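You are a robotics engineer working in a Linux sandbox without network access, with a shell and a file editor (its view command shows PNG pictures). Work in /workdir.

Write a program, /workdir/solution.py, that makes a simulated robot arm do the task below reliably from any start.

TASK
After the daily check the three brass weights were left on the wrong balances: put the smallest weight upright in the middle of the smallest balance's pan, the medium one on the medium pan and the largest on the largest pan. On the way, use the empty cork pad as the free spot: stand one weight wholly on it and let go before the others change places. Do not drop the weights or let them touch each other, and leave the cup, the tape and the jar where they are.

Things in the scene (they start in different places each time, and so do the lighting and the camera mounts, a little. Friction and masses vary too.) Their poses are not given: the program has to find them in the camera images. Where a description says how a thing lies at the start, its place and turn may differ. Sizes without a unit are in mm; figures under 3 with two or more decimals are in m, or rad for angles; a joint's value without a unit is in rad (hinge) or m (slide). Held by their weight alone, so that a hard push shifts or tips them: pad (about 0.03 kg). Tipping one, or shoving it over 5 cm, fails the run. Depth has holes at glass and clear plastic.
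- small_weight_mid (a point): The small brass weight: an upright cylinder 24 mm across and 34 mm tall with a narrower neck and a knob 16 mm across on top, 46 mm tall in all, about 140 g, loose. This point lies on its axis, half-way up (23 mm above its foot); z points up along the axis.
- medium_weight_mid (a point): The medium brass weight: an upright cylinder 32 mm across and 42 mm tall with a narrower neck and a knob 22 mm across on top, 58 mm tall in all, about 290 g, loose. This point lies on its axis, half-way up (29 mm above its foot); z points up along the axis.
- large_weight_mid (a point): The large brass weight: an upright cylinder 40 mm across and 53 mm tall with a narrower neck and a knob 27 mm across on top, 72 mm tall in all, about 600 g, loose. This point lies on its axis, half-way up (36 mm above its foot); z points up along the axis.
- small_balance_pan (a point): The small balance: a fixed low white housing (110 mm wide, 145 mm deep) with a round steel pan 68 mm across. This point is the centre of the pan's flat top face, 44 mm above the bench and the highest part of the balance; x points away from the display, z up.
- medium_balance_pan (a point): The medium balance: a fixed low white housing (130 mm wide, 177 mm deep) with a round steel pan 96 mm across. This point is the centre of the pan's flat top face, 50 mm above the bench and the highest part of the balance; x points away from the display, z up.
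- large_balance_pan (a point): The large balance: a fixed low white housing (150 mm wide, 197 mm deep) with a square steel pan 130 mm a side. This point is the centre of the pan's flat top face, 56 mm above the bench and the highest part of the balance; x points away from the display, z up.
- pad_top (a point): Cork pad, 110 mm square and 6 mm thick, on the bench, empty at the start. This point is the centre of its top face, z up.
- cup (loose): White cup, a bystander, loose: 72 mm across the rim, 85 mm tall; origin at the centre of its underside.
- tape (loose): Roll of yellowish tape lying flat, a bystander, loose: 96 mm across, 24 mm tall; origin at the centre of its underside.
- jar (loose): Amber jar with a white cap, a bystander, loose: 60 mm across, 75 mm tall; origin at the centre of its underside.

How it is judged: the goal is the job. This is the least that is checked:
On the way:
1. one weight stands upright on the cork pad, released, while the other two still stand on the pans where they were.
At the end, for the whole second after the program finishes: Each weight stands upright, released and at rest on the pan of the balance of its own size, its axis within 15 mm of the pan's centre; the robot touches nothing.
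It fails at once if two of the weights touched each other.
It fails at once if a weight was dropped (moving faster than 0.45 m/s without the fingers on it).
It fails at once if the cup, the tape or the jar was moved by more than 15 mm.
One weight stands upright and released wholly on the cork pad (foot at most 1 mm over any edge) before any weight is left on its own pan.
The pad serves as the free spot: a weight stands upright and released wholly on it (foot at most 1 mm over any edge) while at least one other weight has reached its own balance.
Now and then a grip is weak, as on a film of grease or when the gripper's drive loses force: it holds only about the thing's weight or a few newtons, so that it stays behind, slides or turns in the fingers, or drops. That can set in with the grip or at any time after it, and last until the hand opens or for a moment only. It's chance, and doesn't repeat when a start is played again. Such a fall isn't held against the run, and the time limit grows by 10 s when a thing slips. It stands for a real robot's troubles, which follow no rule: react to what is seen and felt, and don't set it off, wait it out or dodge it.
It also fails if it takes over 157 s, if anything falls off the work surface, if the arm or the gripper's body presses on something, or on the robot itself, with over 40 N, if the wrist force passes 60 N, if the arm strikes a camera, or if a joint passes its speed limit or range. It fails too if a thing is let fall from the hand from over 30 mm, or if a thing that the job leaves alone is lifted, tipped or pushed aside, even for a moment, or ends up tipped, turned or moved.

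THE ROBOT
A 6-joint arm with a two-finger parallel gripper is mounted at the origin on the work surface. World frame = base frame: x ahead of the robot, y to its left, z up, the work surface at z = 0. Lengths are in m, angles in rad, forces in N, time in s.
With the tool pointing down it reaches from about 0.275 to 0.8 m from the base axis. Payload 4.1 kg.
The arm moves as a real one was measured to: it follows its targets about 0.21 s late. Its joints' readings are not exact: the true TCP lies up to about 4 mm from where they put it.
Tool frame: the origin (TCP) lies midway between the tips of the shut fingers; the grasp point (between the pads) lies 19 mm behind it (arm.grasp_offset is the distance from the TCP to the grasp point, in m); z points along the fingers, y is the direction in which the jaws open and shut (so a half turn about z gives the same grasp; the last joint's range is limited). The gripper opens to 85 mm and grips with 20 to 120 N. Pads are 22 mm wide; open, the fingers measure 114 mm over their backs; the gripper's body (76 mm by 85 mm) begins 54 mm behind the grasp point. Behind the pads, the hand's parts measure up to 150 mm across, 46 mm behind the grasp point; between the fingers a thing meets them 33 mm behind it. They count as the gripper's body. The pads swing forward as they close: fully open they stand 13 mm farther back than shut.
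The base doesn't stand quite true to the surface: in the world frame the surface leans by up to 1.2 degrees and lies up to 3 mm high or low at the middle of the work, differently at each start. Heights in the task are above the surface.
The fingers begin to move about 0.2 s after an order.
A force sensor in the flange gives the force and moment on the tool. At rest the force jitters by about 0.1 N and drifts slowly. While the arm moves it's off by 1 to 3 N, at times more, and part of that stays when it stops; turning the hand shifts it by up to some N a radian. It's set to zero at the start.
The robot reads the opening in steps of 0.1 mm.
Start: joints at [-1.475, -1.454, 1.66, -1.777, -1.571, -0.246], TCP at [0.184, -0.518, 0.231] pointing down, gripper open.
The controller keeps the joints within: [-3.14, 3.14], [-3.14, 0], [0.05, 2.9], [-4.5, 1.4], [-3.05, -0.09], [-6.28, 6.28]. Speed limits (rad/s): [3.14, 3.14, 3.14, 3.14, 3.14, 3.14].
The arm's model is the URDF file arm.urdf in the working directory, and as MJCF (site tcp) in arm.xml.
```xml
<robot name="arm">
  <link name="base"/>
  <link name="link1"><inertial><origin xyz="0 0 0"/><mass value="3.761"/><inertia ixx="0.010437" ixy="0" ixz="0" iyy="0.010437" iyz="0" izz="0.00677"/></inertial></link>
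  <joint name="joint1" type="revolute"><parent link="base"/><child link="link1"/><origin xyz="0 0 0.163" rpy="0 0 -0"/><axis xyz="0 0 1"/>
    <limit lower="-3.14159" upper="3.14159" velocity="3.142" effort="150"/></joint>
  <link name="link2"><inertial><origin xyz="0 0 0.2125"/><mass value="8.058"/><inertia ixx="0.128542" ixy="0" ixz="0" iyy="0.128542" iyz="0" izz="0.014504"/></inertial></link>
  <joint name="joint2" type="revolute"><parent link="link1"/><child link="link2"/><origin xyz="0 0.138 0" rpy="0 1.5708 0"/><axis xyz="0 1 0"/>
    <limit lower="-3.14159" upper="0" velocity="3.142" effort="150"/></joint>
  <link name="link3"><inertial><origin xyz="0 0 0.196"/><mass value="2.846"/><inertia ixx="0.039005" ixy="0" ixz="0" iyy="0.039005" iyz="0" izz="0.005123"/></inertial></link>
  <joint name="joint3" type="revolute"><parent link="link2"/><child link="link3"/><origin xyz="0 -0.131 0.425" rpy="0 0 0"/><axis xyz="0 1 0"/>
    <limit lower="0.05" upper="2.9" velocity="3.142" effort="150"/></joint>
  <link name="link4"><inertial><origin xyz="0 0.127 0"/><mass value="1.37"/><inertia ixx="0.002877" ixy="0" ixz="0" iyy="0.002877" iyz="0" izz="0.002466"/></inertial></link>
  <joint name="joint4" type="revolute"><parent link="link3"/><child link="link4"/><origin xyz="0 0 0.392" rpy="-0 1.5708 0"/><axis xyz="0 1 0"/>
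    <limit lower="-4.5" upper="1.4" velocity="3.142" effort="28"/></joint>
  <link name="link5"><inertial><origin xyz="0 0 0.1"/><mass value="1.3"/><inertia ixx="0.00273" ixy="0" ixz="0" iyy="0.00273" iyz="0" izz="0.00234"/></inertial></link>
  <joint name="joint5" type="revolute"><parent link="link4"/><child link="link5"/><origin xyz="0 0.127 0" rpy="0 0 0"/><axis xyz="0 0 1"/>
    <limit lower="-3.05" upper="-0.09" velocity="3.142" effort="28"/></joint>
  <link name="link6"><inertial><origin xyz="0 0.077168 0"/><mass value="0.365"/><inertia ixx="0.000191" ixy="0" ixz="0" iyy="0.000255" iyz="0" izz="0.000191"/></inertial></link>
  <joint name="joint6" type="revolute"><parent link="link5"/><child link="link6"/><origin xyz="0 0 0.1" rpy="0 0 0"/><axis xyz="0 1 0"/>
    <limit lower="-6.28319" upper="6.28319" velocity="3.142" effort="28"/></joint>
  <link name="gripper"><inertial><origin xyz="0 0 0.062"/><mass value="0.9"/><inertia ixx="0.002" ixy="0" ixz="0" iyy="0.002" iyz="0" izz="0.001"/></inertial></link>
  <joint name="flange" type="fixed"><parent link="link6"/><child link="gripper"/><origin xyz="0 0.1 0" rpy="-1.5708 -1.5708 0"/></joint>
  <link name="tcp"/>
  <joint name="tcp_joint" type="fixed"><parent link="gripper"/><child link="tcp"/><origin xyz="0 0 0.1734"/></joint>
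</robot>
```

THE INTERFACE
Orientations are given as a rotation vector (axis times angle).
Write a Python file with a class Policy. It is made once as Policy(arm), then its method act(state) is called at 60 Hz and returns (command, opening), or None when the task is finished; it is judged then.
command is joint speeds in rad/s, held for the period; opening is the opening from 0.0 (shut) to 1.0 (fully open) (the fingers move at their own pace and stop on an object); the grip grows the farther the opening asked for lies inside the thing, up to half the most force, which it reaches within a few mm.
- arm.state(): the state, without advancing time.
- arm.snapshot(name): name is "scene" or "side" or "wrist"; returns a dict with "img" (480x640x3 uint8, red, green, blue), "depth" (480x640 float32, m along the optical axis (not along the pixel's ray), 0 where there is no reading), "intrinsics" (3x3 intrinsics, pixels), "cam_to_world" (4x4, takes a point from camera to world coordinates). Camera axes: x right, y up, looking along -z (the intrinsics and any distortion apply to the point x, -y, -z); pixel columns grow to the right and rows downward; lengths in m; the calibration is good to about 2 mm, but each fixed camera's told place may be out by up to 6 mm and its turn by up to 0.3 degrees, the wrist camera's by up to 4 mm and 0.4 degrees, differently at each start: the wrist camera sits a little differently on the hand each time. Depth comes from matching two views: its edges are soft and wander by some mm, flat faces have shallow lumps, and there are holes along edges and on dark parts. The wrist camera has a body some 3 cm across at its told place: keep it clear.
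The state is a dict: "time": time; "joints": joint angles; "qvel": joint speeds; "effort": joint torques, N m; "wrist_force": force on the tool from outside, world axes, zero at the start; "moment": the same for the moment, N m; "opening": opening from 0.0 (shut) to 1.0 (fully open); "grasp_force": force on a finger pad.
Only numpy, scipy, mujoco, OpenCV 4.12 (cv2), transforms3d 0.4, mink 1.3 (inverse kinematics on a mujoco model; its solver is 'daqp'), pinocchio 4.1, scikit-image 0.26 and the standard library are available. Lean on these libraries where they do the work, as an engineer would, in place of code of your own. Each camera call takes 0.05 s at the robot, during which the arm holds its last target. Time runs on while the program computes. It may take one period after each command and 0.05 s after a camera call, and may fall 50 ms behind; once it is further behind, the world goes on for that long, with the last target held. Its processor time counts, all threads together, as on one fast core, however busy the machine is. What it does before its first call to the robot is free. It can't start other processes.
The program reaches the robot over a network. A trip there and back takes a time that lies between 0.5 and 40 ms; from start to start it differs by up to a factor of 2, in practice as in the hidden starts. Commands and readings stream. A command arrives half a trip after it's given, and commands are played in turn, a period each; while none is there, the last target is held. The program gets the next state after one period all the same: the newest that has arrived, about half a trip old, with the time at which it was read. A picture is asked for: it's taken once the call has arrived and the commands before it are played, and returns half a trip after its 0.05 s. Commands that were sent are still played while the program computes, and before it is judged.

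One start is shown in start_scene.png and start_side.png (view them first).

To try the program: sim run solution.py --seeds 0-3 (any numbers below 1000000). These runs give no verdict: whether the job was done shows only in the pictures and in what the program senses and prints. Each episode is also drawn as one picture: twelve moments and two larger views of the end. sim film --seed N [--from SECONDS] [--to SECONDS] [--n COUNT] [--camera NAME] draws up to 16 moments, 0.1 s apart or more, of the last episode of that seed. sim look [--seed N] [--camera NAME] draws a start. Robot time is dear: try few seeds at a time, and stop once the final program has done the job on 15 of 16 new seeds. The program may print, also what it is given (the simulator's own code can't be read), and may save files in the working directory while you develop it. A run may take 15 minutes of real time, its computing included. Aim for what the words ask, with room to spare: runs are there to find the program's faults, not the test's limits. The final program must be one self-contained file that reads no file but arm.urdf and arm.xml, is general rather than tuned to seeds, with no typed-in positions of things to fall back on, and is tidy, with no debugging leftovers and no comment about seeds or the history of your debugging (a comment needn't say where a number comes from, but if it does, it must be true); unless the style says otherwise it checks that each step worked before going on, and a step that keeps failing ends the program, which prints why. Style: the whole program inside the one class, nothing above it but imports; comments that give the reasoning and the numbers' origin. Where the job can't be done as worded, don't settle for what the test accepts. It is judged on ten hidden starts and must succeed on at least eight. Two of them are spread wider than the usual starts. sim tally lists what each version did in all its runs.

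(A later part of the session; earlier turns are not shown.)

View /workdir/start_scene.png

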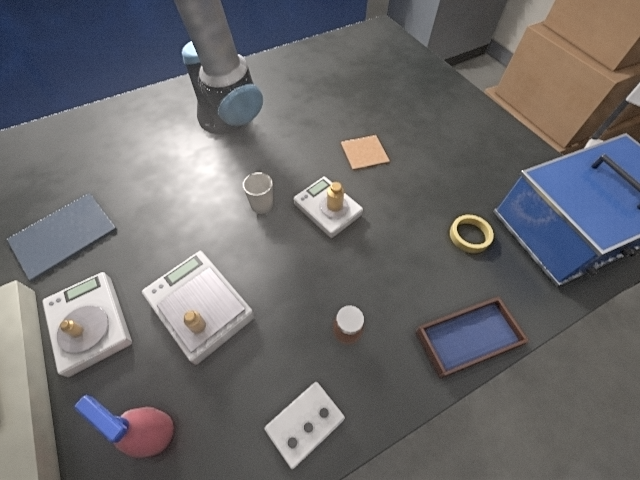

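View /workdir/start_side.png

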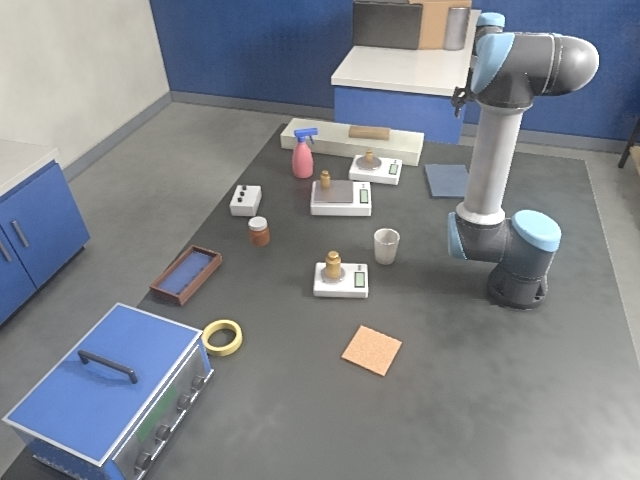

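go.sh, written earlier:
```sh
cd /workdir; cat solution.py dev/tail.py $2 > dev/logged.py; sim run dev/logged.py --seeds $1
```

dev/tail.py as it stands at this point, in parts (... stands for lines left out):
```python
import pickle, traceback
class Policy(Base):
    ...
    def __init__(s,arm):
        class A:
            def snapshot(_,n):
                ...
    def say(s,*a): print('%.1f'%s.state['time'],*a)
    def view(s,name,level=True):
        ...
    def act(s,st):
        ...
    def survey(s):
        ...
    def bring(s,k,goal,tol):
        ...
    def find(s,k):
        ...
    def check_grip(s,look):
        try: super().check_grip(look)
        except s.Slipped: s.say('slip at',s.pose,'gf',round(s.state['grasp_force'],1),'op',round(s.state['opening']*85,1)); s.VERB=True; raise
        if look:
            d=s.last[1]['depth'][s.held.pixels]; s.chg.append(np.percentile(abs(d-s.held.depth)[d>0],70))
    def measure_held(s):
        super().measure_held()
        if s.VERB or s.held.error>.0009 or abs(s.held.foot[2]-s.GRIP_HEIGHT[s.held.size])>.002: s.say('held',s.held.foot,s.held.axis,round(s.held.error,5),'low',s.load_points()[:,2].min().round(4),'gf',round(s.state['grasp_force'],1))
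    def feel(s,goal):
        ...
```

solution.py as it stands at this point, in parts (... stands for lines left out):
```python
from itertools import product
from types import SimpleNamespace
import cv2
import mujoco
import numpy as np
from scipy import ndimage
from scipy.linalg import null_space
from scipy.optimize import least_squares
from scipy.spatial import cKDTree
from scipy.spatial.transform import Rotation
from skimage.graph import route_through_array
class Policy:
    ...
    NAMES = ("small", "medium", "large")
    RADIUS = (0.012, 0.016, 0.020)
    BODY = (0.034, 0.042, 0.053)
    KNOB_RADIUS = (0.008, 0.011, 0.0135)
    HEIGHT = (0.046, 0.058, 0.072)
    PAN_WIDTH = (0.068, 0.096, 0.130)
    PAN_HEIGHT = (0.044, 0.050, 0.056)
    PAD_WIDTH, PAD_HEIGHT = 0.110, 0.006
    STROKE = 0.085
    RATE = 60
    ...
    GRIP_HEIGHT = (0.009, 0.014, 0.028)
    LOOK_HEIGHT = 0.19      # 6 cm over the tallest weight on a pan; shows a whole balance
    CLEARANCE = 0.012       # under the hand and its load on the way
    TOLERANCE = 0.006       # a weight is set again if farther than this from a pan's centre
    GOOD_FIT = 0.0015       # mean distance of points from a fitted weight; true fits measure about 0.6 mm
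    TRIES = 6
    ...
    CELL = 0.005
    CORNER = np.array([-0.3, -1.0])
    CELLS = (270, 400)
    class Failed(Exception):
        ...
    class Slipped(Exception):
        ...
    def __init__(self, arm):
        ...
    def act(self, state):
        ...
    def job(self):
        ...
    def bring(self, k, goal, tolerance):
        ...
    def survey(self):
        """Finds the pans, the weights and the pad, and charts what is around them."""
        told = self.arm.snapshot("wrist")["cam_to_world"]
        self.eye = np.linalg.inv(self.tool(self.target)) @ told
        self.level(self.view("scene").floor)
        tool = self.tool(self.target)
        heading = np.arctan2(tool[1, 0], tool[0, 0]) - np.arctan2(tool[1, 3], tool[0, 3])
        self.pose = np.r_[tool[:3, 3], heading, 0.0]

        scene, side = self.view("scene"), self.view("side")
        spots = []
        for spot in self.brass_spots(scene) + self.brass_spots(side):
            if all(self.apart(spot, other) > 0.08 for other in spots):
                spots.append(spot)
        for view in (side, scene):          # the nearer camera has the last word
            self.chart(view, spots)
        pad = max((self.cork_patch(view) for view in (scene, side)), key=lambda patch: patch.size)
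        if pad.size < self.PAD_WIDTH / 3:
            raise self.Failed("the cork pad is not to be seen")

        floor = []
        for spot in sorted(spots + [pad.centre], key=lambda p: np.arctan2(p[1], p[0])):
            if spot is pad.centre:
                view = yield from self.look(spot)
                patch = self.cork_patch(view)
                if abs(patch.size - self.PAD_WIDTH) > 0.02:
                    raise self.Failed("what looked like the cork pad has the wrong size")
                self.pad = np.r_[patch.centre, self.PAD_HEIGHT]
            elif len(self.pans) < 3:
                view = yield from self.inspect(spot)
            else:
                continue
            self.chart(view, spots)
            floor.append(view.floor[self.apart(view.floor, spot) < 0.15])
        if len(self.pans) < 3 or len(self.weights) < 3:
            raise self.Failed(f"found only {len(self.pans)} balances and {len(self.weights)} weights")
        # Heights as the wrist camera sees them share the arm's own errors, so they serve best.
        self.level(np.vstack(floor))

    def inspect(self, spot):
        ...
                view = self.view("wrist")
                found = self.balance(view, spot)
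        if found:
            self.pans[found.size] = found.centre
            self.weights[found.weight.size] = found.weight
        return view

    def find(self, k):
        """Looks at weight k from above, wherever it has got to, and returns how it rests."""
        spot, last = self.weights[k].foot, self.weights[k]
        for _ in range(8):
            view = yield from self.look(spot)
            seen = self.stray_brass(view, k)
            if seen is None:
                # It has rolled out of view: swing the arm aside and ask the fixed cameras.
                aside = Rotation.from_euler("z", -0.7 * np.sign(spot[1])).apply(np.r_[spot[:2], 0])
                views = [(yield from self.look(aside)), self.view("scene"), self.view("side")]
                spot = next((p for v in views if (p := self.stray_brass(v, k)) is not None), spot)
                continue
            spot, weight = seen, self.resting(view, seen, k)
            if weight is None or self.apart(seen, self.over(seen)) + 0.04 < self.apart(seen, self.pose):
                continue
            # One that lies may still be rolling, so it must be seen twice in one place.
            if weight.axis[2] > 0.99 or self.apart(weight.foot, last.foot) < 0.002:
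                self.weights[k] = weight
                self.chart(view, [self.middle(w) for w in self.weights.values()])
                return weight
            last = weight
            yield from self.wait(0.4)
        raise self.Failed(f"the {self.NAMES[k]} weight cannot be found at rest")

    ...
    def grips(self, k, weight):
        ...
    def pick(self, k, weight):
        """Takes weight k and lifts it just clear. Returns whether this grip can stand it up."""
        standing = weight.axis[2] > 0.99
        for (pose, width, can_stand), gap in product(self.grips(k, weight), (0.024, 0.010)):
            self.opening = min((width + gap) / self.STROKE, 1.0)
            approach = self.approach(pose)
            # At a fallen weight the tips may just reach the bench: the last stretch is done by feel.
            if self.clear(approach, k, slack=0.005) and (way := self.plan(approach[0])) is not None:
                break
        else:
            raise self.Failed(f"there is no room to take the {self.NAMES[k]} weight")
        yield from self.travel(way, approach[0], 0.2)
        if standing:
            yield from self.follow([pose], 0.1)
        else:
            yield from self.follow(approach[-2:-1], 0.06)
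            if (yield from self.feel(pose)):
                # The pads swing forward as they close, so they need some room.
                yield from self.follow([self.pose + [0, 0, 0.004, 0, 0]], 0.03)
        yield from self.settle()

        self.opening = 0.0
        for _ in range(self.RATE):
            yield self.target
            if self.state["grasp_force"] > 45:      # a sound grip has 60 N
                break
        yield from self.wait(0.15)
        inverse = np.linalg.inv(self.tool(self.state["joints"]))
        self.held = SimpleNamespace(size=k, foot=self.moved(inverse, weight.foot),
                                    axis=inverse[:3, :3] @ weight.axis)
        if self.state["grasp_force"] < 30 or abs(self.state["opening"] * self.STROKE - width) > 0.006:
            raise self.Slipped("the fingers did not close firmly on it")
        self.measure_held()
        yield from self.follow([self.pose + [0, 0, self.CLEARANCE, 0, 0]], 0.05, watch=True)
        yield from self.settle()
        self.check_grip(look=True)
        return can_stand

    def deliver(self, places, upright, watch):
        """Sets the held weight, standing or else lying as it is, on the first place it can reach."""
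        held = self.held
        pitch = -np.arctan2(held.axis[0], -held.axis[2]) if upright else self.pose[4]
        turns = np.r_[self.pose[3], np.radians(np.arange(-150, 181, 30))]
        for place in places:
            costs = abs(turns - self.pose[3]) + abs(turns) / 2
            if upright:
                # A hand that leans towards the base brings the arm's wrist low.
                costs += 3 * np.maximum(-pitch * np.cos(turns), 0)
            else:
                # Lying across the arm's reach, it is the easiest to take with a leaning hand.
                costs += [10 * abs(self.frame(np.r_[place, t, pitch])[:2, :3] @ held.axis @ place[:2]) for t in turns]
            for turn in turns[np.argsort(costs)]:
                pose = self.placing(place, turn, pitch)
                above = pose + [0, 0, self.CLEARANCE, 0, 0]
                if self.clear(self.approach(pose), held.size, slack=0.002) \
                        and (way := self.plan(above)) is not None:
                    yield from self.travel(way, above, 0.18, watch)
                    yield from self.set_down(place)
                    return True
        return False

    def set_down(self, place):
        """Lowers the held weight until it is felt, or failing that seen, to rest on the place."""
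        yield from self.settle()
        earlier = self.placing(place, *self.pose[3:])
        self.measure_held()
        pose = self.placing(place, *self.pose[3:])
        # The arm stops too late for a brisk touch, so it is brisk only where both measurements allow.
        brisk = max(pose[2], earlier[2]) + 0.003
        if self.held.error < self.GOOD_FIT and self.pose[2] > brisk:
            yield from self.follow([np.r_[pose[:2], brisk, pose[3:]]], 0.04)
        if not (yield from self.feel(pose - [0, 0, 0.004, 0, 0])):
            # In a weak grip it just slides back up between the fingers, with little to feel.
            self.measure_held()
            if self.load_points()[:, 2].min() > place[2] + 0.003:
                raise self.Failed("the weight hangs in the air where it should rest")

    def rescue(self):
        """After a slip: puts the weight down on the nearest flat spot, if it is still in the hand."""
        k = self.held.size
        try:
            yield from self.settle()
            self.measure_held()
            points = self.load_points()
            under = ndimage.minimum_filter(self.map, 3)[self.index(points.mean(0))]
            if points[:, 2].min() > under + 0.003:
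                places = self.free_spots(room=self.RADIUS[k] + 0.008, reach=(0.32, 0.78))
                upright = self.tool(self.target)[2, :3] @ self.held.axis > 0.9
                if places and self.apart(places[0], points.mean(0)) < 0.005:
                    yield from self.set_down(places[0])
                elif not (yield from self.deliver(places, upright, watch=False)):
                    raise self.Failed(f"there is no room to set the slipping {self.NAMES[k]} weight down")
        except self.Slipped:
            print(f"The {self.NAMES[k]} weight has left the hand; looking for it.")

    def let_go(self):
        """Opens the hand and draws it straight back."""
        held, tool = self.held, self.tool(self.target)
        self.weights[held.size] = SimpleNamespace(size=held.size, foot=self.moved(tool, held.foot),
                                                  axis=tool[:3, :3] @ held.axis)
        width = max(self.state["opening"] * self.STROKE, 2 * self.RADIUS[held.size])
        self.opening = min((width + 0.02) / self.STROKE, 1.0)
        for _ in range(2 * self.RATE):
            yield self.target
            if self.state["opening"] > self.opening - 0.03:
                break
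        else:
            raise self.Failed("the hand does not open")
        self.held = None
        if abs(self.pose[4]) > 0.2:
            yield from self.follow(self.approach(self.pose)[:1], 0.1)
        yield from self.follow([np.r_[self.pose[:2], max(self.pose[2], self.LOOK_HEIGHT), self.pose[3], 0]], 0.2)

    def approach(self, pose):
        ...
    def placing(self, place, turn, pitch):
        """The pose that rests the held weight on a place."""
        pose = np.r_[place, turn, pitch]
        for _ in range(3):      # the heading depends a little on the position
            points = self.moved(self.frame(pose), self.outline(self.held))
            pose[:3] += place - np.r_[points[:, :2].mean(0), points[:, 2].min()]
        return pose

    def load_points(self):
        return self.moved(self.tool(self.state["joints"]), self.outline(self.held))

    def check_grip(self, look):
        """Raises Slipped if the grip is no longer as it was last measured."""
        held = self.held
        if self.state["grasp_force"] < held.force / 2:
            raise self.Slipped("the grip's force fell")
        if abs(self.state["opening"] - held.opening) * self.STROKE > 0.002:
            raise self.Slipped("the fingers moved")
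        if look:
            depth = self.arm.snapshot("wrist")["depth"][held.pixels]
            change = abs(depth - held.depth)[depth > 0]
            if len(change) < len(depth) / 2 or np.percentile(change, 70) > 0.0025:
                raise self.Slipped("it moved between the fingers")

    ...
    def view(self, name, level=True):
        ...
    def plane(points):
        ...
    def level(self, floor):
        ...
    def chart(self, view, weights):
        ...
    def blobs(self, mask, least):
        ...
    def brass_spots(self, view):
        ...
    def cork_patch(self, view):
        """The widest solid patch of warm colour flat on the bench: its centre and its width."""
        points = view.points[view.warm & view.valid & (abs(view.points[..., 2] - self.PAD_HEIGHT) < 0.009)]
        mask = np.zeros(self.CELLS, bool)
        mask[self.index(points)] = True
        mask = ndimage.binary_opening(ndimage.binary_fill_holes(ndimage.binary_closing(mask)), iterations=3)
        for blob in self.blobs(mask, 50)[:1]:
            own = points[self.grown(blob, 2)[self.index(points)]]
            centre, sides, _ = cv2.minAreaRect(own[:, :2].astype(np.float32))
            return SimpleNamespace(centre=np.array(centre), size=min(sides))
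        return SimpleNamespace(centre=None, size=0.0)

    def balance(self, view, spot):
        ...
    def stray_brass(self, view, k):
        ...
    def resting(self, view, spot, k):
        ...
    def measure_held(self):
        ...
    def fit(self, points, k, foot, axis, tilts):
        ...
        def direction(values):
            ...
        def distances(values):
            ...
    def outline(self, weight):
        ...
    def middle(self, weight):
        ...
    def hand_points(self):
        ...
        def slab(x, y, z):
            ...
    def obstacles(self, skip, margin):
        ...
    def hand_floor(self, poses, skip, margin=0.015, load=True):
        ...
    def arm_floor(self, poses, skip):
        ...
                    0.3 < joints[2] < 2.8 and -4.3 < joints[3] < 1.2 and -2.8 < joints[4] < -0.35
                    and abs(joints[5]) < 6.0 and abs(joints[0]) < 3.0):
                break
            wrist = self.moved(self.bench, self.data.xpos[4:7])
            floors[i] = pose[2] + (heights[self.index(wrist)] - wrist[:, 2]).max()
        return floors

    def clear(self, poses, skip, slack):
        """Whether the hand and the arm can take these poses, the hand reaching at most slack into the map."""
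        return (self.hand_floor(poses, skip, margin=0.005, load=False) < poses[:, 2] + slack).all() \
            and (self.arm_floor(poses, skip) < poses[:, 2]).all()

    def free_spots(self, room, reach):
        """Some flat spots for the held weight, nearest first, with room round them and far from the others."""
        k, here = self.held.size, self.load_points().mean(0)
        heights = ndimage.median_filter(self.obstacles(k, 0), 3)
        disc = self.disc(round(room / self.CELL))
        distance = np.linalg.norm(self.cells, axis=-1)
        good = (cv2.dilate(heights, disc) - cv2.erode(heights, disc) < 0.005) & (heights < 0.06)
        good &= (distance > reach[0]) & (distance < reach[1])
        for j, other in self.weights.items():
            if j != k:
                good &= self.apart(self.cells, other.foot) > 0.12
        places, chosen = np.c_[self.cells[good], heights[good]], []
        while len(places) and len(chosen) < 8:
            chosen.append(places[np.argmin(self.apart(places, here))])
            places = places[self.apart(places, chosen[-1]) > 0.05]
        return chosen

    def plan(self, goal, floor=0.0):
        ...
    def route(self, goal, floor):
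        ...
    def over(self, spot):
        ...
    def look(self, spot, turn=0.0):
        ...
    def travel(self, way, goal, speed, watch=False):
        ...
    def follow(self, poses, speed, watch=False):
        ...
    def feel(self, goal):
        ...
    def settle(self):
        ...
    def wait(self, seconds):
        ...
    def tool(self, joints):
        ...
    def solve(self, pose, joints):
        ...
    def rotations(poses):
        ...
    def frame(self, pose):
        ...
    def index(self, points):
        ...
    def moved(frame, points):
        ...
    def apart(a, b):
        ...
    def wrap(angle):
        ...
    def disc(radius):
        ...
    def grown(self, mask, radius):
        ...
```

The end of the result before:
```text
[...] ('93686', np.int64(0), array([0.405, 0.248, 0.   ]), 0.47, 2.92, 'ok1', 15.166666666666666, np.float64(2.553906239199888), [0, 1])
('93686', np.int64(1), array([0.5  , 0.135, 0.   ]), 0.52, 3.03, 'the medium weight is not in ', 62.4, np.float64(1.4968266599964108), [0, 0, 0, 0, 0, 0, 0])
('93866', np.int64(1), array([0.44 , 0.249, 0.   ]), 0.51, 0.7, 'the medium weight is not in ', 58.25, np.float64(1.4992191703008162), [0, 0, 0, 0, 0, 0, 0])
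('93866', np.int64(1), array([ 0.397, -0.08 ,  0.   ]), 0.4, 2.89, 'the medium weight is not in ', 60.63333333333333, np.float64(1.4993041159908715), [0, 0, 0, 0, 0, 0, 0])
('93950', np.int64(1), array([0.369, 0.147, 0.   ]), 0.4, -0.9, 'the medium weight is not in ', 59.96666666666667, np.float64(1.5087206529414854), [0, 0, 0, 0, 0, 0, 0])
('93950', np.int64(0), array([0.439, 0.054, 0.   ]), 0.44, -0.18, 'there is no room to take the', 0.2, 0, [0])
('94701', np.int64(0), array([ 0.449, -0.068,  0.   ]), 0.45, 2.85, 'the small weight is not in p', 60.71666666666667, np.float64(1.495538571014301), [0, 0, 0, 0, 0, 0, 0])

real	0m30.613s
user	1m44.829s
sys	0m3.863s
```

```bash
cd /workdir; python3 - <<'E'
s=open('solution.py').read()
def between(a,b,new):
    global s
    i=s.index(a); j=s.index(b,i); s=s[:i]+new+s[j:]
def rep(a,b):
    global s
    assert s.count(a)==1,a
    s=s.replace(a,b)
between("                if self.clear(self.approach(pose), held.size","                    yield from self.travel(way, above",'''                if not self.clear(self.approach(pose), held.size, slack=0.002):
                    continue
                # Laying it down is of use only where a leaning hand can take it up again.
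                if watch and not upright and not any(
                        can_stand and self.clear(self.approach(grip), held.size, slack=0.003)
                        for grip, _, can_stand in self.grips(held.size, self.carried(self.frame(pose)))):
                    continue
                if (way := self.plan(above)) is not None:
''')
rep('''        held, tool = self.held, self.tool(self.target)
        self.weights[held.size] = SimpleNamespace(size=held.size, foot=self.moved(tool, held.foot),
                                                  axis=tool[:3, :3] @ held.axis)
        width = max(self.state["opening"] * self.STROKE, 2 * self.RADIUS[held.size])
''','''        k = self.held.size
        self.weights[k] = self.carried(self.tool(self.target))
        width = max(self.state["opening"] * self.STROKE, 2 * self.RADIUS[k])
''')
rep('''    def load_points(self):
        return self.moved(self.tool(self.state["joints"]), self.outline(self.held))
''','''    def carried(self, tool):
        """The held weight in the bench frame, for a given tool frame."""
        return SimpleNamespace(size=self.held.size, foot=self.moved(tool, self.held.foot),
                               axis=tool[:3, :3] @ self.held.axis)

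    def load_points(self):
        return self.outline(self.carried(self.tool(self.state["joints"])))
''')
rep("upright = self.tool(self.target)[2, :3] @ self.held.axis > 0.9","upright = self.carried(self.tool(self.target)).axis[2] > 0.9")
rep("len(chosen) < 8","len(chosen) < 12")
rep("chosen[-1]) > 0.05]","chosen[-1]) > room]")
open('solution.py','w').write(s)
E
export OMP_NUM_THREADS=1 OPENBLAS_NUM_THREADS=1; time python3 dev/plan.py | head -50; bash dev/go.sh 4,13,14,15 dev/tip.py
```

```text
Counter({'ok1': 109, 'ok2': 40, 'there is no room to take the': 3, 'the small weight is not in p': 2}) vmax 2.553906239199888 tmax 60.516666666666666
('92549', np.int64(0), array([0.359, 0.06 , 0.   ]), 0.36, -0.43, 'there is no room to take the', 0.2, 0, [0])
('92549', np.int64(0), array([0.32 , 0.257, 0.   ]), 0.41, 1.86, 'the small weight is not in p', 58.31666666666667, np.float64(1.4902052431215806), [0, 0, 0, 0, 0, 0, 0])
('92549', np.int64(0), array([0.536, 0.242, 0.   ]), 0.59, 1.74, 'the small weight is not in p', 60.516666666666666, np.float64(1.4972002787190974), [0, 0, 0, 0, 0, 0, 0])
('92549', np.int64(0), array([0.339, 0.139, 0.   ]), 0.37, -2.27, 'ok1', 13.7, np.float64(2.2465765886160183), [0, 1])
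('93686', np.int64(1), array([0.467, 0.082, 0.   ]), 0.47, 0.5, 'there is no room to take the', 0.2, 0, [0])
('93686', np.int64(0), array([0.405, 0.248, 0.   ]), 0.47, 2.92, 'ok1', 15.166666666666666, np.float64(2.553906239199888), [0, 1])
('93950', np.int64(0), array([0.439, 0.054, 0.   ]), 0.44, -0.18, 'there is no room to take the', 0.2, 0, [0])
seed 4: ran (46.1 s, 1.0 s of it while the program computed)
  peaks (forces smoothed over 0.04 s; joint_speed as a share of its limit): {'wrist_N': 17.87, 'joint_speed': 0.48}
  printed:
    key 94701
    10.3 survey {0: [0.449, -0.304, 0.044], 1: [0.551, 0.106, 0.05], 2: [0.436, 0.445, 0.056]} [ 0.6982 -0.0419  0.006 ] eye [ 0.0707  0.0052 -0.1426]
    19.9 TIP [ 0.6535  0.0822  0.0546 -0.5245  0.75  ]
    The small weight is not held well (test); taking it anew.
    The small weight has left the hand; looking for it.
    26.2 found 0 [0.6634 0.0767 0.0115] [ 0.919  -0.3941 -0.012 ] 0.00068
    33.7 feel False left mm 0.0 [ 0.6768  0.071   0.0081  2.6337 -0.6331]
    34.5 held [0.0175 0.0005 0.0067] [-0.8143 -0.0014 -0.5804] 0.00051 low 0.002 gf 61.3
    35.3 picked [ 0.6768  0.071   0.0201  2.6337 -0.6331] True
    38.7 held [0.0177 0.0006 0.0068] [-0.8143 -0.0014 -0.5804] 0.00054 low 0.0176 gf 58.8
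    39.8 feel True left mm 6.1 [ 0.6973 -0.0466  0.0265  1.5708  0.9516]
    44.7 found 0 [ 0.6981 -0.0393  0.0058] [0. 0. 1.] 0.00065
    44.7 BROUGHT 0 off mm 2.6 z 5.8
    Giving up: test over
    44.7 end; max depth change without alarm 0.001
seed 13: ran (63.23 s, 1.62 s of it while the program computed)
  peaks (forces smoothed over 0.04 s; joint_speed as a share of its limit): {'wrist_N': 8.43, 'joint_speed': 0.47}
  printed:
    key 95497
    10.8 survey {0: [0.598, -0.278, 0.044], 1: [0.476, -0.107, 0.05], 2: [0.552, 0.156, 0.056]} [0.3239 0.3554 0.006 ] eye [ 0.07    0.0026 -0.1426]
    22.1 TIP [ 0.6812  0.1867  0.0363 -2.2161  0.75  ]
    The medium weight is not held well (test); taking it anew.
    The medium weight has left the hand; looking for it.
    29.6 found 1 [0.6793 0.1805 0.0156] [-0.3752 -0.9267 -0.0215] 0.0008
    34.8 feel False left mm 0.0 [0.6754 0.1707 0.0094 0.9508 0.    ]
    35.4 held [ 0.0119 -0.     -0.0068] [-0.9997 -0.0123  0.0212] 0.0004 low -0.0004 gf 61.0
    36.3 picked [0.6754 0.1707 0.0214 0.9508 0.    ] False
    39.1 held [ 0.0117 -0.0001 -0.0067] [-0.9997 -0.0123  0.0212] 0.00043 low 0.0128 gf 60.4
    41.1 feel True left mm 1.6 [0.6718 0.026  0.0088 0.5236 0.    ]
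    44.2 found 1 [0.6825 0.0318 0.0158] [-0.8437 -0.5363 -0.0221] 0.00083
    49.7 feel False left mm 0.0 [ 0.6678  0.0224  0.0105  0.5354 -0.6372]
    50.5 held [ 0.0164 -0.0001  0.0059] [-0.8165 -0.0028 -0.5773] 0.00064 low -0.0012 gf 60.5
    51.4 picked [ 0.6678  0.0224  0.0225  0.5354 -0.6372] True
    56.2 held [ 0.0161 -0.0002  0.0056] [-0.8165 -0.0028 -0.5773] 0.00064 low 0.0182 gf 60.1
    57.6 feel True left mm 5.2 [0.3232 0.3508 0.0236 0.5354 0.9554]
    61.9 found 1 [0.3237 0.3538 0.006 ] [0. 0. 1.] 0.00067
    61.9 BROUGHT 1 off mm 1.6 z 6.0
    Giving up: test over
    61.9 end; max depth change without alarm 0.001
seed 14: ran (49.08 s, 1.03 s of it while the program computed)
  peaks (forces smoothed over 0.04 s; joint_speed as a share of its limit): {'wrist_N': 6.6, 'joint_speed': 0.47}
  printed:
    key 93385
    10.8 survey {2: [0.556, -0.312, 0.056], 0: [0.664, -0.092, 0.044], 1: [0.471, 0.072, 0.05]} [0.4919 0.373  0.006 ] eye [ 0.0722  0.0041 -0.1426]
    21.9 TIP [ 0.4804 -0.038   0.0243  1.8561 -0.75  ]
    The small weight is not held well (test); taking it anew.
    The small weight has left the hand; looking for it.
    29.0 found 0 [ 0.4824 -0.0436  0.0119] [ 0.1778 -0.9838 -0.0214] 0.0007
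    35.6 feel False left mm 0.0 [ 0.4849 -0.0575  0.0088  1.8733 -0.7961]
    36.3 held [0.0145 0.0006 0.0083] [-0.7146 -0.0054 -0.6995] 0.0005 low 0.0007 gf 59.4
    37.2 picked [ 0.4849 -0.0575  0.0208  1.8733 -0.7961] True
    41.7 held [0.0148 0.0003 0.0085] [-0.7146 -0.0054 -0.6995] 0.00048 low 0.0175 gf 59.0
    43.0 feel True left mm 5.2 [0.4942 0.3695 0.0238 1.5708 0.7961]
    47.7 found 0 [0.4908 0.3736 0.0061] [0. 0. 1.] 0.00069
    47.7 BROUGHT 0 off mm 1.2 z 6.1
    Giving up: test over
    47.7 end; max depth change without alarm 0.001
seed 15: ran (47.28 s, 0.99 s of it while the program computed)
  peaks (forces smoothed over 0.04 s; joint_speed as a share of its limit): {'wrist_N': 9.05, 'joint_speed': 0.47}
  printed:
    key 92132
    10.6 survey {1: [0.528, -0.347, 0.05], 0: [0.599, -0.073, 0.044], 2: [0.623, 0.209, 0.056]} [0.4375 0.4196 0.006 ] eye [ 0.0702  0.0084 -0.1426]
    20.9 TIP [0.5782 0.3228 0.0298 1.59   0.75  ]
    The medium weight is not held well (test); taking it anew.
    The medium weight has left the hand; looking for it.
    28.5 found 1 [0.5723 0.3266 0.016 ] [-0.5127  0.8584 -0.0182] 0.00088
    34.6 feel False left mm 0.0 [0.5638 0.3409 0.0114 1.5589 0.7945]
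    35.4 held [-0.0148 -0.0003  0.0068] [ 0.7134 -0.0065 -0.7008] 0.00054 low 0.0005 gf 60.9
    36.3 picked [0.5638 0.3409 0.0234 1.5589 0.7945] True
    39.6 held [-0.0148 -0.0002  0.0069] [ 0.7134 -0.0065 -0.7008] 0.00053 low 0.0177 gf 60.6
    41.2 feel True left mm 4.0 [ 0.4339  0.4237  0.0216  1.5708 -0.7943]
    45.9 found 1 [0.4374 0.4187 0.0062] [0. 0. 1.] 0.00061
    45.9 BROUGHT 1 off mm 0.9 z 6.2
    Giving up: test over
    45.9 end; max depth change without alarm 0.001
seed 4 drawn, picture: /workdir/pics/film_30_4.png
seed 13 drawn, picture: /workdir/pics/film_30_13.png
seed 14 drawn, picture: /workdir/pics/film_30_14.png
seed 15 drawn, picture: /workdir/pics/film_30_15.png
4 run

real	0m27.295s
user	1m34.017s
sys	0m3.366s
```

```bash
cd /workdir; python3 - <<'E'
s=open('solution.py').read()
def between(a,b,new):
    global s
    i=s.index(a); j=s.index(b,i); s=s[:i]+new+s[j:]
def rep(a,b):
    global s
    assert s.count(a)==1,a
    s=s.replace(a,b)
between('''        scene, side = self.view("scene"), self.view("side")\n''',"    def find(self",'''        spots, floor = [], []
        for _ in range(2):      # what the arm hides at first shows once it has moved
            views = self.view("scene"), self.view("side")
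            stops = []
            for spot in self.brass_spots(views[0]) + self.brass_spots(views[1]):
                if all(self.apart(spot, other) > 0.08 for other in spots):
                    spots.append(spot)
                    stops.append((spot, self.inspect_balance))
            for view in views[::-1]:        # the scene camera is nearer, so it has the last word
                self.chart(view, spots)
            patch = min(map(self.cork_patch, views), key=lambda patch: abs(patch.width - self.PAD_WIDTH))
            if self.pad is None and patch.width > 0:
                stops.append((patch.centre, self.inspect_pad))
            for spot, inspect in sorted(stops, key=lambda stop: np.arctan2(stop[0][1], stop[0][0])):
                view = yield from inspect(spot)
                self.chart(view, spots)
                floor.append(view.floor[self.apart(view.floor, spot) < 0.15])
            if len(self.pans) == len(self.weights) == 3 and self.pad is not None:
                # Heights as the wrist camera sees them share the arm's own errors, so they serve best.
                self.level(np.vstack(floor))
                return
        raise self.Failed(f"found {len(self.pans)} balances, {len(self.weights)} weights "
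                          f"and {'no' if self.pad is None else 'the'} pad")

    def inspect_pad(self, spot):
        """Measures the pad near a spot; returns the last view."""
        for turn in (0.0, np.pi / 2):
            view = yield from self.look(spot, turn)
            patch = self.cork_patch(view)
            if abs(patch.width - self.PAD_WIDTH) < 0.02:
                self.pad = np.r_[patch.centre, self.PAD_HEIGHT]
                break
        return view

    def inspect_balance(self, spot):
        """Measures the balance under a brass spot and the weight on it; returns the last view."""
        first = None
        for turn in (0.0, np.pi / 2, -np.pi / 4):
            view = yield from self.look(spot, turn)
            found, heading = self.balance(view, spot), self.tool(self.target)[:2, :2]
            if found and not self.pans:
                if first is None:
                    first = found.weight.foot[:2], heading
                    continue
                # The camera's mount is out by some mm. That error turns with the hand and
                # the weight does not, so two looks at the first weight reveal it.
                self.eye[:2, 3] += np.linalg.solve(first[1] - heading, found.weight.foot[:2] - first[0])
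                view = self.view("wrist")
                found = self.balance(view, spot)
            if found:
                self.pans[found.size] = found.centre
                self.weights[found.weight.size] = found.weight
                break
        return view

''')
rep("mask = ndimage.binary_opening(ndimage.binary_fill_holes(ndimage.binary_closing(mask)), iterations=3)",
    "# Opening the mask removes thin things of like colour, such as the walls of the tray and the tape.\n        mask = ndimage.binary_opening(ndimage.binary_closing(mask), iterations=3)")
rep("centre=np.array(centre), size=min(sides))","centre=np.array(centre), width=min(sides))")
rep("centre=None, size=0.0)","centre=None, width=0.0)")
rep("brisk = max(pose[2], earlier[2]) + 0.003\n","doubt = 0.003 + 0.003 * abs(pose[4])        # leaning brings in the camera's error in height\n        brisk = max(pose[2], earlier[2]) + doubt\n")
rep("self.feel(pose - [0, 0, 0.004, 0, 0])","self.feel(pose - [0, 0, doubt + 0.001, 0, 0])")
rep("def clear(self, poses, skip, slack):","def clear(self, poses, skip, slack, margin=0.005):")
rep("self.hand_floor(poses, skip, margin=0.005, load=False)","self.hand_floor(poses, skip, margin, load=False)")
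rep("held.size, slack=0.003)","held.size, slack=0.004, margin=0.015)")
between('''        if self.state["grasp_force"] < held.force / 2''','''            depth = self.arm.snapshot("wrist")''','''        force = self.state["grasp_force"]
        if force < self.FIRM:
            raise self.Slipped("the grip's force fell")
        if abs(self.state["opening"] - held.opening) * self.STROKE > 0.002:
            raise self.Slipped("the fingers moved")
        if look or abs(force - held.force) > 4:     # a sound grip's force stays within 1 N or so
            held.force = force
''')
rep('''if self.state["grasp_force"] < 30 or''','''if self.state["grasp_force"] < self.FIRM or''')
rep('''> 45:      # a sound grip has 60 N''','''> 1.5 * self.FIRM:''')
rep("    TRIES = 6\n","    FIRM = 30.0             # N; half of a sound grip's force\n    TRIES = 6\n")
rep('''        k = self.held.size
        try:
''','''        k = self.held.size
        # The weight may hang lower than planned for, so a descent still under way is called back.
        self.pose[2] = max(self.pose[2], self.tool(self.state["joints"])[2, 3])
        for _ in range(3):
            yield self.solve(self.pose, self.target)
        try:
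''')
open('solution.py','w').write(s)
E
cat > dev/probe.py <<'E'

Logged=Policy
class Policy(Base):
    def look(s,spot,turn=0):
        for n in('scene','side'):
            v=s.view(n);c=s.cork_patch(v)
            print(n,[p[:2].round(2).tolist() for p in sorted(s.brass_spots(v),key=lambda p:p[1])],'pad',None if c.centre is None else c.centre.round(2),round(c.width,3))
        raise s.Failed('')
        yield
E
export OMP_NUM_THREADS=1 OPENBLAS_NUM_THREADS=1; python3 dev/plan.py | head -20;  bash dev/go.sh 100-123 dev/probe.py | grep -E "scene|side|Error"
```

```text
Counter({'ok1': 104, 'ok2': 48, 'there is no room to take the': 2}) vmax 2.553906239199888 tmax 29.283333333333335
('92549', np.int64(0), array([0.359, 0.06 , 0.   ]), 0.36, -0.43, 'there is no room to take the', 0.2, 0, [0])
('92549', np.int64(0), array([0.339, 0.139, 0.   ]), 0.37, -2.27, 'ok1', 13.866666666666667, np.float64(2.2465765886160183), [0, 1])
('93686', np.int64(1), array([0.467, 0.082, 0.   ]), 0.47, 0.5, 'there is no room to take the', 0.2, 0, [0])
('93686', np.int64(0), array([0.405, 0.248, 0.   ]), 0.47, 2.92, 'ok1', 15.333333333333334, np.float64(2.553906239199888), [0, 1])
    scene [[0.49, -0.36], [0.65, -0.12], [0.51, 0.4]] pad [0.52 0.18] 0.124
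    side [[0.47, -0.35], [0.64, -0.11], [0.5, 0.41]] pad [0.52 0.17] 0.124
    scene [[0.6, -0.02], [0.62, 0.25], [0.49, 0.38]] pad [ 0.49 -0.32] 0.117
    side [[0.59, -0.01], [0.61, 0.25], [0.48, 0.4]] pad [ 0.49 -0.32] 0.126
    scene [[0.52, -0.34], [0.67, -0.17], [0.62, 0.24]] pad [0.46 0.46] 0.124
    side [[0.51, -0.34], [0.66, -0.17], [0.62, 0.25]] pad [0.47 0.45] 0.119
    scene [[0.38, -0.28], [0.48, -0.08], [0.51, 0.13]] pad [0.38 0.45] 0.129
    side [[0.37, -0.25], [0.47, -0.06], [0.5, 0.16]] pad [0.38 0.46] 0.121
    scene [[0.56, -0.05], [0.7, 0.19], [0.44, 0.34]] pad [ 0.51 -0.27] 0.117
    side [[0.54, -0.04], [0.68, 0.2], [0.43, 0.35]] pad [ 0.51 -0.29] 0.125
    scene [[0.58, -0.35], [0.47, 0.23], [0.44, 0.41]] pad [ 0.59 -0.14] 0.116
    side [[0.57, -0.36], [0.46, 0.24], [0.43, 0.43]] pad [ 0.59 -0.14] 0.125
    scene [[0.6, -0.16], [0.46, 0.24], [0.45, 0.46]] pad [ 0.51 -0.42] 0.121
    side [[0.58, -0.14], [0.45, 0.26], [0.45, 0.48]] pad [ 0.52 -0.41] 0.126
    scene [[0.43, -0.29], [0.67, -0.13], [0.4, 0.35]] pad [0.68 0.23] 0.12
    side [[0.42, -0.29], [0.66, -0.13], [0.39, 0.37]] pad [0.69 0.23] 0.124
    scene [[0.55, -0.33], [0.49, -0.19], [0.63, 0.19]] pad [0.56 0.35] 0.124
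    side [[0.54, -0.33], [0.49, -0.19], [0.63, 0.21]] pad [0.57 0.35] 0.123
    scene [[0.56, -0.32], [0.64, -0.07], [0.57, 0.43]] pad [0.5  0.11] 0.118
    side [[0.55, -0.33], [0.62, -0.06], [0.56, 0.44]] pad [0.5 0.1] 0.122
    scene [[0.66, -0.07], [0.61, 0.24], [0.57, 0.44]] pad [ 0.54 -0.47] 0.12
    side [[0.66, -0.08], [0.6, 0.25], [0.56, 0.45]] pad [ 0.56 -0.48] 0.129
    scene [[0.64, -0.11], [0.51, 0.13], [0.52, 0.35]] pad [ 0.49 -0.32] 0.117
    side [[0.64, -0.1], [0.51, 0.14], [0.52, 0.36]] pad [ 0.51 -0.33] 0.123
    scene [[0.51, -0.37], [0.64, -0.11], [0.47, 0.11]] pad [0.52 0.3 ] 0.126
    side [[0.49, -0.37], [0.62, -0.11], [0.46, 0.11]] pad [0.52 0.29] 0.124
    scene [[0.42, -0.31], [0.67, 0.01], [0.49, 0.4]] pad [ 0.62 -0.11] 0.119
    side [[0.42, -0.3], [0.67, 0.02], [0.49, 0.41]] pad [ 0.63 -0.12] 0.114
    scene [[0.52, -0.4], [0.65, -0.14], [0.55, 0.04]] pad [0.53 0.47] 0.123
    side [[0.51, -0.41], [0.64, -0.14], [0.54, 0.04]] pad [0.53 0.46] 0.12
    scene [[0.66, -0.08], [0.64, 0.2], [0.4, 0.25]] pad [ 0.59 -0.27] 0.118
    side [[0.64, -0.06], [0.63, 0.2], [0.4, 0.26]] pad [ 0.6  -0.27] 0.129
    scene [[0.47, -0.46], [0.58, -0.11], [0.54, 0.07]] pad [0.38 0.42] 0.121
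    side [[0.46, -0.46], [0.58, -0.1], [0.53, 0.09]] pad [0.39 0.42] 0.121
    scene [[0.44, -0.43], [0.48, -0.24], [0.4, 0.31]] pad [0.55 0.14] 0.123
    side [[0.43, -0.43], [0.47, -0.25], [0.39, 0.32]] pad [0.55 0.14] 0.124
    scene [[0.57, -0.44], [0.55, 0.09], [0.41, 0.28]] pad [ 0.54 -0.05] 0.119
    side [[0.56, -0.43], [0.55, 0.1], [0.41, 0.29]] pad [ 0.55 -0.06] 0.121
    scene [[0.43, -0.41], [0.51, -0.25], [0.48, 0.34]] pad [0.58 0.06] 0.122
    side [[0.42, -0.41], [0.5, -0.24], [0.48, 0.35]] pad [0.59 0.06] 0.126
    scene [[0.64, -0.09], [0.6, 0.1], [0.49, 0.33]] pad [ 0.51 -0.32] 0.117
    side [[0.63, -0.07], [0.59, 0.12], [0.48, 0.34]] pad [ 0.52 -0.32] 0.125
    scene [[0.47, -0.19], [0.51, 0.13], [0.47, 0.31]] pad [ 0.43 -0.39] 0.118
    side [[0.46, -0.19], [0.5, 0.15], [0.47, 0.32]] pad [ 0.45 -0.41] 0.11
    scene [[0.56, -0.38], [0.6, -0.09], [0.54, 0.17]] pad [0.37 0.43] 0.129
    side [[0.55, -0.38], [0.6, -0.1], [0.53, 0.18]] pad [0.38 0.41] 0.119
    scene [[0.47, -0.3], [0.62, -0.13], [0.48, 0.1]] pad [0.48 0.29] 0.117
    side [[0.46, -0.3], [0.61, -0.13], [0.46, 0.11]] pad [0.48 0.28] 0.121
```

```bash
cd /workdir; sed -i "s/s.VERB=True; raise/raise/; s/    def measure_held(s):/    def rescue(s):\n        s.VERB=True; yield from super().rescue(); s.VERB=False\n    def measure_held(s):/" dev/tail.py; bash dev/go.sh 20-27 | grep -v -E "survey|drawn|printed"
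```

```text
seed 20: ran (68.01 s, 1.74 s of it while the program computed)
  peaks (forces smoothed over 0.04 s; joint_speed as a share of its limit): {'wrist_N': 14.04, 'joint_speed': 0.47}
    key 92497
    24.4 BROUGHT 0 off mm 0.7 z 6.0
    37.1 BROUGHT 1 off mm 0.9 z 49.9
    50.5 BROUGHT 2 off mm 0.5 z 56.0
    66.6 BROUGHT 0 off mm 0.8 z 43.9
    Done: each weight was seen upright in the middle of its own pan.
    66.6 end; max depth change without alarm 0.002
seed 21: ran (73.74 s, 1.82 s of it while the program computed)
  peaks (forces smoothed over 0.04 s; joint_speed as a share of its limit): {'wrist_N': 9.01, 'joint_speed': 0.49}
    key 93683
    15.4 slip at [0.6513 0.2527 0.0717 0.     0.    ] gf 10.3 op 39.2
    The large weight is not held well (the grip's force fell); taking it anew.
    15.6 held [-0.0005 -0.0004  0.0283] [ 0.0012  0.0002 -1.    ] 0.00058 low 0.0434 gf 15.1
    30.4 BROUGHT 2 off mm 0.6 z 5.7
    44.9 BROUGHT 0 off mm 0.5 z 43.5
    59.1 BROUGHT 1 off mm 0.6 z 49.4
    72.4 BROUGHT 2 off mm 0.4 z 55.6
    Done: each weight was seen upright in the middle of its own pan.
    72.4 end; max depth change without alarm 0.001
seed 22: ran (77.08 s, 2.08 s of it while the program computed)
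  peaks (forces smoothed over 0.04 s; joint_speed as a share of its limit): {'wrist_N': 9.75, 'joint_speed': 0.48}
    key 94050
    22.8 BROUGHT 1 off mm 0.9 z 5.9
    34.9 BROUGHT 2 off mm 1.0 z 56.0
    40.5 slip at [ 0.4972 -0.3264  0.0585  0.      0.    ] gf 13.0 op 23.4
    The small weight is not held well (the grip's force fell); taking it anew.
    40.7 held [-0.0011 -0.      0.0087] [ 0.0006  0.0001 -1.    ] 0.00048 low 0.0499 gf 12.4
    46.8 slip at [ 0.4966 -0.3264  0.0707  0.      0.    ] gf 16.1 op 23.3
    The small weight is not held well (the grip's force fell); taking it anew.
    47.0 held [-0.0006 -0.0001  0.0205] [ 0.0006  0.0001 -1.    ] 0.00047 low 0.0499 gf 10.0
    59.3 BROUGHT 0 off mm 1.1 z 43.7
    75.6 BROUGHT 1 off mm 1.1 z 49.8
    Done: each weight was seen upright in the middle of its own pan.
    75.6 end; max depth change without alarm 0.001
seed 23: ran (67.92 s, 1.86 s of it while the program computed)
  peaks (forces smoothed over 0.04 s; joint_speed as a share of its limit): {'wrist_N': 11.6, 'joint_speed': 0.47}
    key 92316
    22.5 BROUGHT 2 off mm 1.2 z 6.2
    35.7 BROUGHT 0 off mm 0.5 z 43.7
    52.7 BROUGHT 1 off mm 1.1 z 49.9
    66.5 BROUGHT 2 off mm 0.6 z 56.2
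    Done: each weight was seen upright in the middle of its own pan.
    66.5 end; max depth change without alarm 0.001
seed 24: ran (73.66 s, 1.96 s of it while the program computed)
  peaks (forces smoothed over 0.04 s; joint_speed as a share of its limit): {'wrist_N': 9.46, 'joint_speed': 0.47}
    key 92664
    17.1 slip at [ 0.5307 -0.4506  0.059   0.      0.    ] gf 5.3 op 23.7
    The small weight is not held well (the grip's force fell); taking it anew.
    17.4 held [-0.0004  0.0002  0.0088] [ 0.0005  0.0001 -1.    ] 0.00045 low 0.0502 gf 4.7
    32.5 BROUGHT 0 off mm 0.5 z 5.7
    44.8 BROUGHT 1 off mm 0.9 z 50.0
    59.8 BROUGHT 2 off mm 1.1 z 56.2
    72.3 BROUGHT 0 off mm 0.7 z 43.8
    Done: each weight was seen upright in the middle of its own pan.
    72.3 end; max depth change without alarm 0.001
seed 25: ran (77.77 s, 1.93 s of it while the program computed)
  peaks (forces smoothed over 0.04 s; joint_speed as a share of its limit): {'wrist_N': 9.46, 'joint_speed': 0.48}
    key 94092
    14.8 slip at [0.448  0.3466 0.059  0.     0.    ] gf 4.9 op 23.6
    The small weight is not held well (the grip's force fell); taking it anew.
    15.1 held [0.0005 0.0001 0.009 ] [ 0.0007  0.0001 -1.    ] 0.00043 low 0.05 gf 3.0
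    31.0 BROUGHT 0 off mm 0.8 z 5.9
    37.8 slip at [ 0.6719  0.1428  0.082   0.     -0.    ] gf 29.4 op 30.7
    The medium weight is not held well (the grip's force fell); taking it anew.
    38.1 held [0.0001 0.0001 0.0255] [ 0.0007  0.0001 -1.    ] 0.00054 low 0.0562 gf 27.2
    50.7 BROUGHT 1 off mm 0.8 z 50.0
    62.6 BROUGHT 2 off mm 1.8 z 56.1
    76.4 BROUGHT 0 off mm 0.3 z 43.9
    Done: each weight was seen upright in the middle of its own pan.
    76.4 end; max depth change without alarm 0.001
seed 26: ran (66.37 s, 1.81 s of it while the program computed)
  peaks (forces smoothed over 0.04 s; joint_speed as a share of its limit): {'wrist_N': 10.65, 'joint_speed': 0.47}
    key 93499
    27.6 BROUGHT 0 off mm 0.8 z 6.1
    40.4 BROUGHT 1 off mm 1.0 z 50.5
    52.1 BROUGHT 2 off mm 0.3 z 56.7
    65.0 BROUGHT 0 off mm 0.5 z 44.4
    Done: each weight was seen upright in the middle of its own pan.
    65.0 end; max depth change without alarm 0.001
seed 27: ran (67.66 s, 1.68 s of it while the program computed)
  peaks (forces smoothed over 0.04 s; joint_speed as a share of its limit): {'wrist_N': 14.8, 'joint_speed': 0.47}
    key 93101
    25.8 BROUGHT 1 off mm 1.9 z 6.1
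    38.8 BROUGHT 2 off mm 0.7 z 56.4
    54.6 BROUGHT 0 off mm 1.6 z 44.0
    66.3 BROUGHT 1 off mm 1.2 z 50.3
    Done: each weight was seen upright in the middle of its own pan.
    66.3 end; max depth change without alarm 0.001
8 run
```

```bash
cd /workdir; cat > dev/slack.py <<'E'

Logged=Policy
class Policy(Logged):
    # test rig: slacken the fingers for a moment in mid-carry
    t0=None
    def travel(s,way,goal,speed,watch=False):
        if watch and s.held and s.ncarry<2 and (s.t0 is None or s.state['time']>s.t0+3):
            s.ncarry+=1
            rng=np.random.default_rng(s.key+s.ncarry); T=np.linalg.norm(np.diff(way[:,:3],axis=0),axis=1).sum()/.15
            s.t0=s.state['time']+rng.uniform(.1,.85)*T; s.dur=rng.choice([.06,.1,.3]); s.w=s.state['opening']+.004/.085
            s.say('slack at',round(s.t0,1),'for',s.dur,'of',round(T,1))
        yield from super().travel(way,goal,speed,watch)
    def act(s,st):
        r=super().act(st)
        if r is not None and s.t0 is not None and s.t0<st['time']<s.t0+s.dur: return r[0],s.w
        return r
    def bring(s,k,goal,tol):
        yield from super().bring(k,goal,tol)
        if s.ncarry>=2: raise s.Failed('test over')
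E
bash dev/go.sh 30-35 dev/slack.py | grep -v -E "survey|printed"
```

```text
seed 30: ran (19.15 s, 0.82 s of it while the program computed)
  peaks (forces smoothed over 0.04 s; joint_speed as a share of its limit): {'wrist_N': 47.26, 'joint_speed': 0.47}
    key 91021
    14.8 slack at 15.3 for 0.1 of 1.4
    15.6 slip at [ 0.5308  0.2402  0.0842  0.     -0.0003] gf 0.1 op 42.1
    The large weight is not held well (the grip's force fell); taking it anew.
    16.1 held [0.0043 0.0005 0.0444] [ 0.0011  0.0004 -1.    ] 0.00127 low 0.0393 gf 59.5
    Giving up: the hand ran into something
    17.8 end; max depth change without alarm 0.001
seed 31: ran (41.63 s, 1.17 s of it while the program computed)
  peaks (forces smoothed over 0.04 s; joint_speed as a share of its limit): {'wrist_N': 11.4, 'joint_speed': 0.49}
    key 91325
    16.3 slack at 19.2 for 0.3 of 3.8
    19.6 slip at [ 0.578   0.2925  0.023   0.     -0.0005] gf 0.4 op 26.1
    The small weight is not held well (the grip's force fell); taking it anew.
    20.0 held [ 0.0086 -0.0002  0.0214] [ 0.0006  0.0001 -1.    ] 0.00044 low 0.002 gf 58.6
    26.8 slack at 27.4 for 0.3 of 0.9
    27.7 slip at [ 0.5019  0.3074  0.0279  0.     -0.0003] gf 0.0 op 26.1
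    The small weight is not held well (the grip's force fell); taking it anew.
    28.2 held [ 0.0122 -0.0005  0.0264] [ 0.0005  0.0001 -1.    ] 0.00047 low 0.0018 gf 58.5
    40.3 BROUGHT 0 off mm 0.8 z 6.3
    Giving up: test over
    40.3 end; max depth change without alarm 0.001
seed 32: ran (54.2 s, 1.24 s of it while the program computed)
  peaks (forces smoothed over 0.04 s; joint_speed as a share of its limit): {'wrist_N': 14.87, 'joint_speed': 0.47}
    key 94375
    15.9 slack at 17.1 for 0.1 of 6.5
    17.3 slip at [ 0.4375  0.3952  0.0728  0.     -0.0001] gf 0.0 op 33.2
    The medium weight is not held well (the grip's force fell); taking it anew.
    The medium weight has left the hand; looking for it.
    24.3 slack at 28.4 for 0.3 of 5.5
    28.7 slip at [ 0.4369 -0.0822  0.0291  0.5236 -0.0004] gf 0.0 op 34.0
    The medium weight is not held well (the grip's force fell); taking it anew.
    29.2 held [0.0089 0.0009 0.0305] [ 0.0007  0.0005 -1.    ] 0.0005 low 0.0003 gf 59.0
    36.4 slip at [ 0.445  -0.0807  0.0261  0.      0.    ] gf 62.2 op 29.8
    The medium weight is not held well (it moved between the fingers); taking it anew.
    36.7 held [0.0001 0.0005 0.0163] [ 0.0009  0.0004 -1.    ] 0.00054 low 0.0096 gf 62.2
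    37.0 held [-0.      0.0009  0.0162] [ 0.0009  0.0004 -1.    ] 0.00051 low 0.0097 gf 62.2
    39.0 feel True left mm 1.7 [ 0.4427 -0.0816  0.0156  0.      0.    ]
    52.8 BROUGHT 1 off mm 0.6 z 6.1
    Giving up: test over
    52.8 end; max depth change without alarm 0.001
seed 33: ran (41.52 s, 1.23 s of it while the program computed)
  peaks (forces smoothed over 0.04 s; joint_speed as a share of its limit): {'wrist_N': 17.38, 'joint_speed': 0.47}
    key 94975
    15.8 slack at 17.0 for 0.3 of 1.6
    17.2 slip at [ 0.4922  0.2829  0.048   0.     -0.0009] gf 9.0 op 39.4
    The large weight is not held well (the grip's force fell); taking it anew.
    17.7 held [ 0.001  -0.0003  0.0558] [ 0.0013  0.0004 -1.    ] 0.00052 low 0.0017 gf 56.1
    24.2 slack at 24.4 for 0.06 of 0.5
    24.7 slip at [0.494  0.2834 0.046  0.     0.    ] gf 3.7 op 39.6
    The large weight is not held well (the grip's force fell); taking it anew.
    25.0 held [-0.0013  0.      0.039 ] [ 0.001   0.0004 -1.    ] 0.00059 low 0.0062 gf 61.5
    26.7 held [-0.0014 -0.      0.0391] [ 0.001   0.0004 -1.    ] 0.00059 low 0.013 gf 61.5
    28.2 feel True left mm 4.6 [ 0.5137  0.2831  0.0409  0.     -0.001 ]
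    37.9 feel True left mm 5.9 [ 0.4213  0.3016  0.0345  0.     -0.0013]
    40.1 BROUGHT 2 off mm 0.6 z 6.6
    Giving up: test over
    40.1 end; max depth change without alarm 0.001
seed 34: ran (49.98 s, 1.23 s of it while the program computed)
  peaks (forces smoothed over 0.04 s; joint_speed as a share of its limit): {'wrist_N': 13.02, 'joint_speed': 0.47}
    key 92219
    14.8 slack at 15.3 for 0.06 of 1.1
    15.6 slip at [ 0.5271  0.223   0.0708  0.     -0.0003] gf 1.5 op 24.8
    The small weight is not held well (the grip's force fell); taking it anew.
    16.1 held [ 0.0004 -0.0001  0.0186] [ 0.0006  0.0002 -1.    ] 0.00056 low 0.0521 gf 60.3
    19.9 held [ 0.0004 -0.0004  0.0185] [ 0.0006  0.0002 -1.    ] 0.00063 low 0.0199 gf 60.4
    21.6 feel True left mm 3.3 [ 0.538   0.2022  0.0256  1.5708 -0.0006]
    30.0 slack at 30.3 for 0.1 of 0.4
    30.6 slip at [0.5386 0.203  0.053  1.5708 0.    ] gf 0.0 op 26.1
    The small weight is not held well (the grip's force fell); taking it anew.
    31.1 held [ 0.0017 -0.0006  0.0307] [-0.0001  0.0005 -1.    ] 0.00045 low 0.0218 gf 58.7
    31.3 held [ 0.0016 -0.      0.0306] [-0.0001  0.0005 -1.    ] 0.00049 low 0.0221 gf 58.7
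    33.2 feel True left mm 3.0 [0.5381 0.201  0.0373 1.5708 0.    ]
    48.6 BROUGHT 0 off mm 1.5 z 6.1
    Giving up: test over
    48.6 end; max depth change without alarm 0.001
seed 35: ran (48.18 s, 1.33 s of it while the program computed)
  peaks (forces smoothed over 0.04 s; joint_speed as a share of its limit): {'wrist_N': 8.74, 'joint_speed': 0.47}
    key 94159
    17.4 slack at 19.2 for 0.1 of 2.7
    19.4 slip at [ 0.5912 -0.0186  0.023   0.     -0.0004] gf 0.0 op 26.2
    The small weight is not held well (the grip's force fell); taking it anew.
    20.0 held [-0.0013 -0.      0.0219] [ 0.0006  0.0002 -1.    ] 0.00058 low 0.0015 gf 58.8
    26.7 slack at 27.5 for 0.06 of 1.1
    27.8 slip at [ 0.6466  0.064   0.0289  0.     -0.0004] gf 0.0 op 26.2
    The small weight is not held well (the grip's force fell); taking it anew.
    28.3 held [-0.0032  0.0004  0.026 ] [ 0.0006  0.0001 -1.    ] 0.00049 low 0.0027 gf 58.6
    34.2 slip at [0.6421 0.0602 0.0091 0.     0.    ] gf 21.4 op 23.2
    The small weight is not held well (the grip's force fell); taking it anew.
    34.4 held [-0.0008  0.0007  0.0085] [ 0.0019  0.0004 -1.    ] 0.00049 low 0.0013 gf 1.8
    46.8 BROUGHT 0 off mm 0.1 z 6.3
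    Giving up: test over
    46.8 end; max depth change without alarm 0.001
seed 30 drawn, picture: /workdir/pics/film_68_30.png
seed 31 drawn, picture: /workdir/pics/film_68_31.png
seed 32 drawn, picture: /workdir/pics/film_68_32.png
seed 33 drawn, picture: /workdir/pics/film_68_33.png
seed 34 drawn, picture: /workdir/pics/film_68_34.png
seed 35 drawn, picture: /workdir/pics/film_68_35.png
6 run
```

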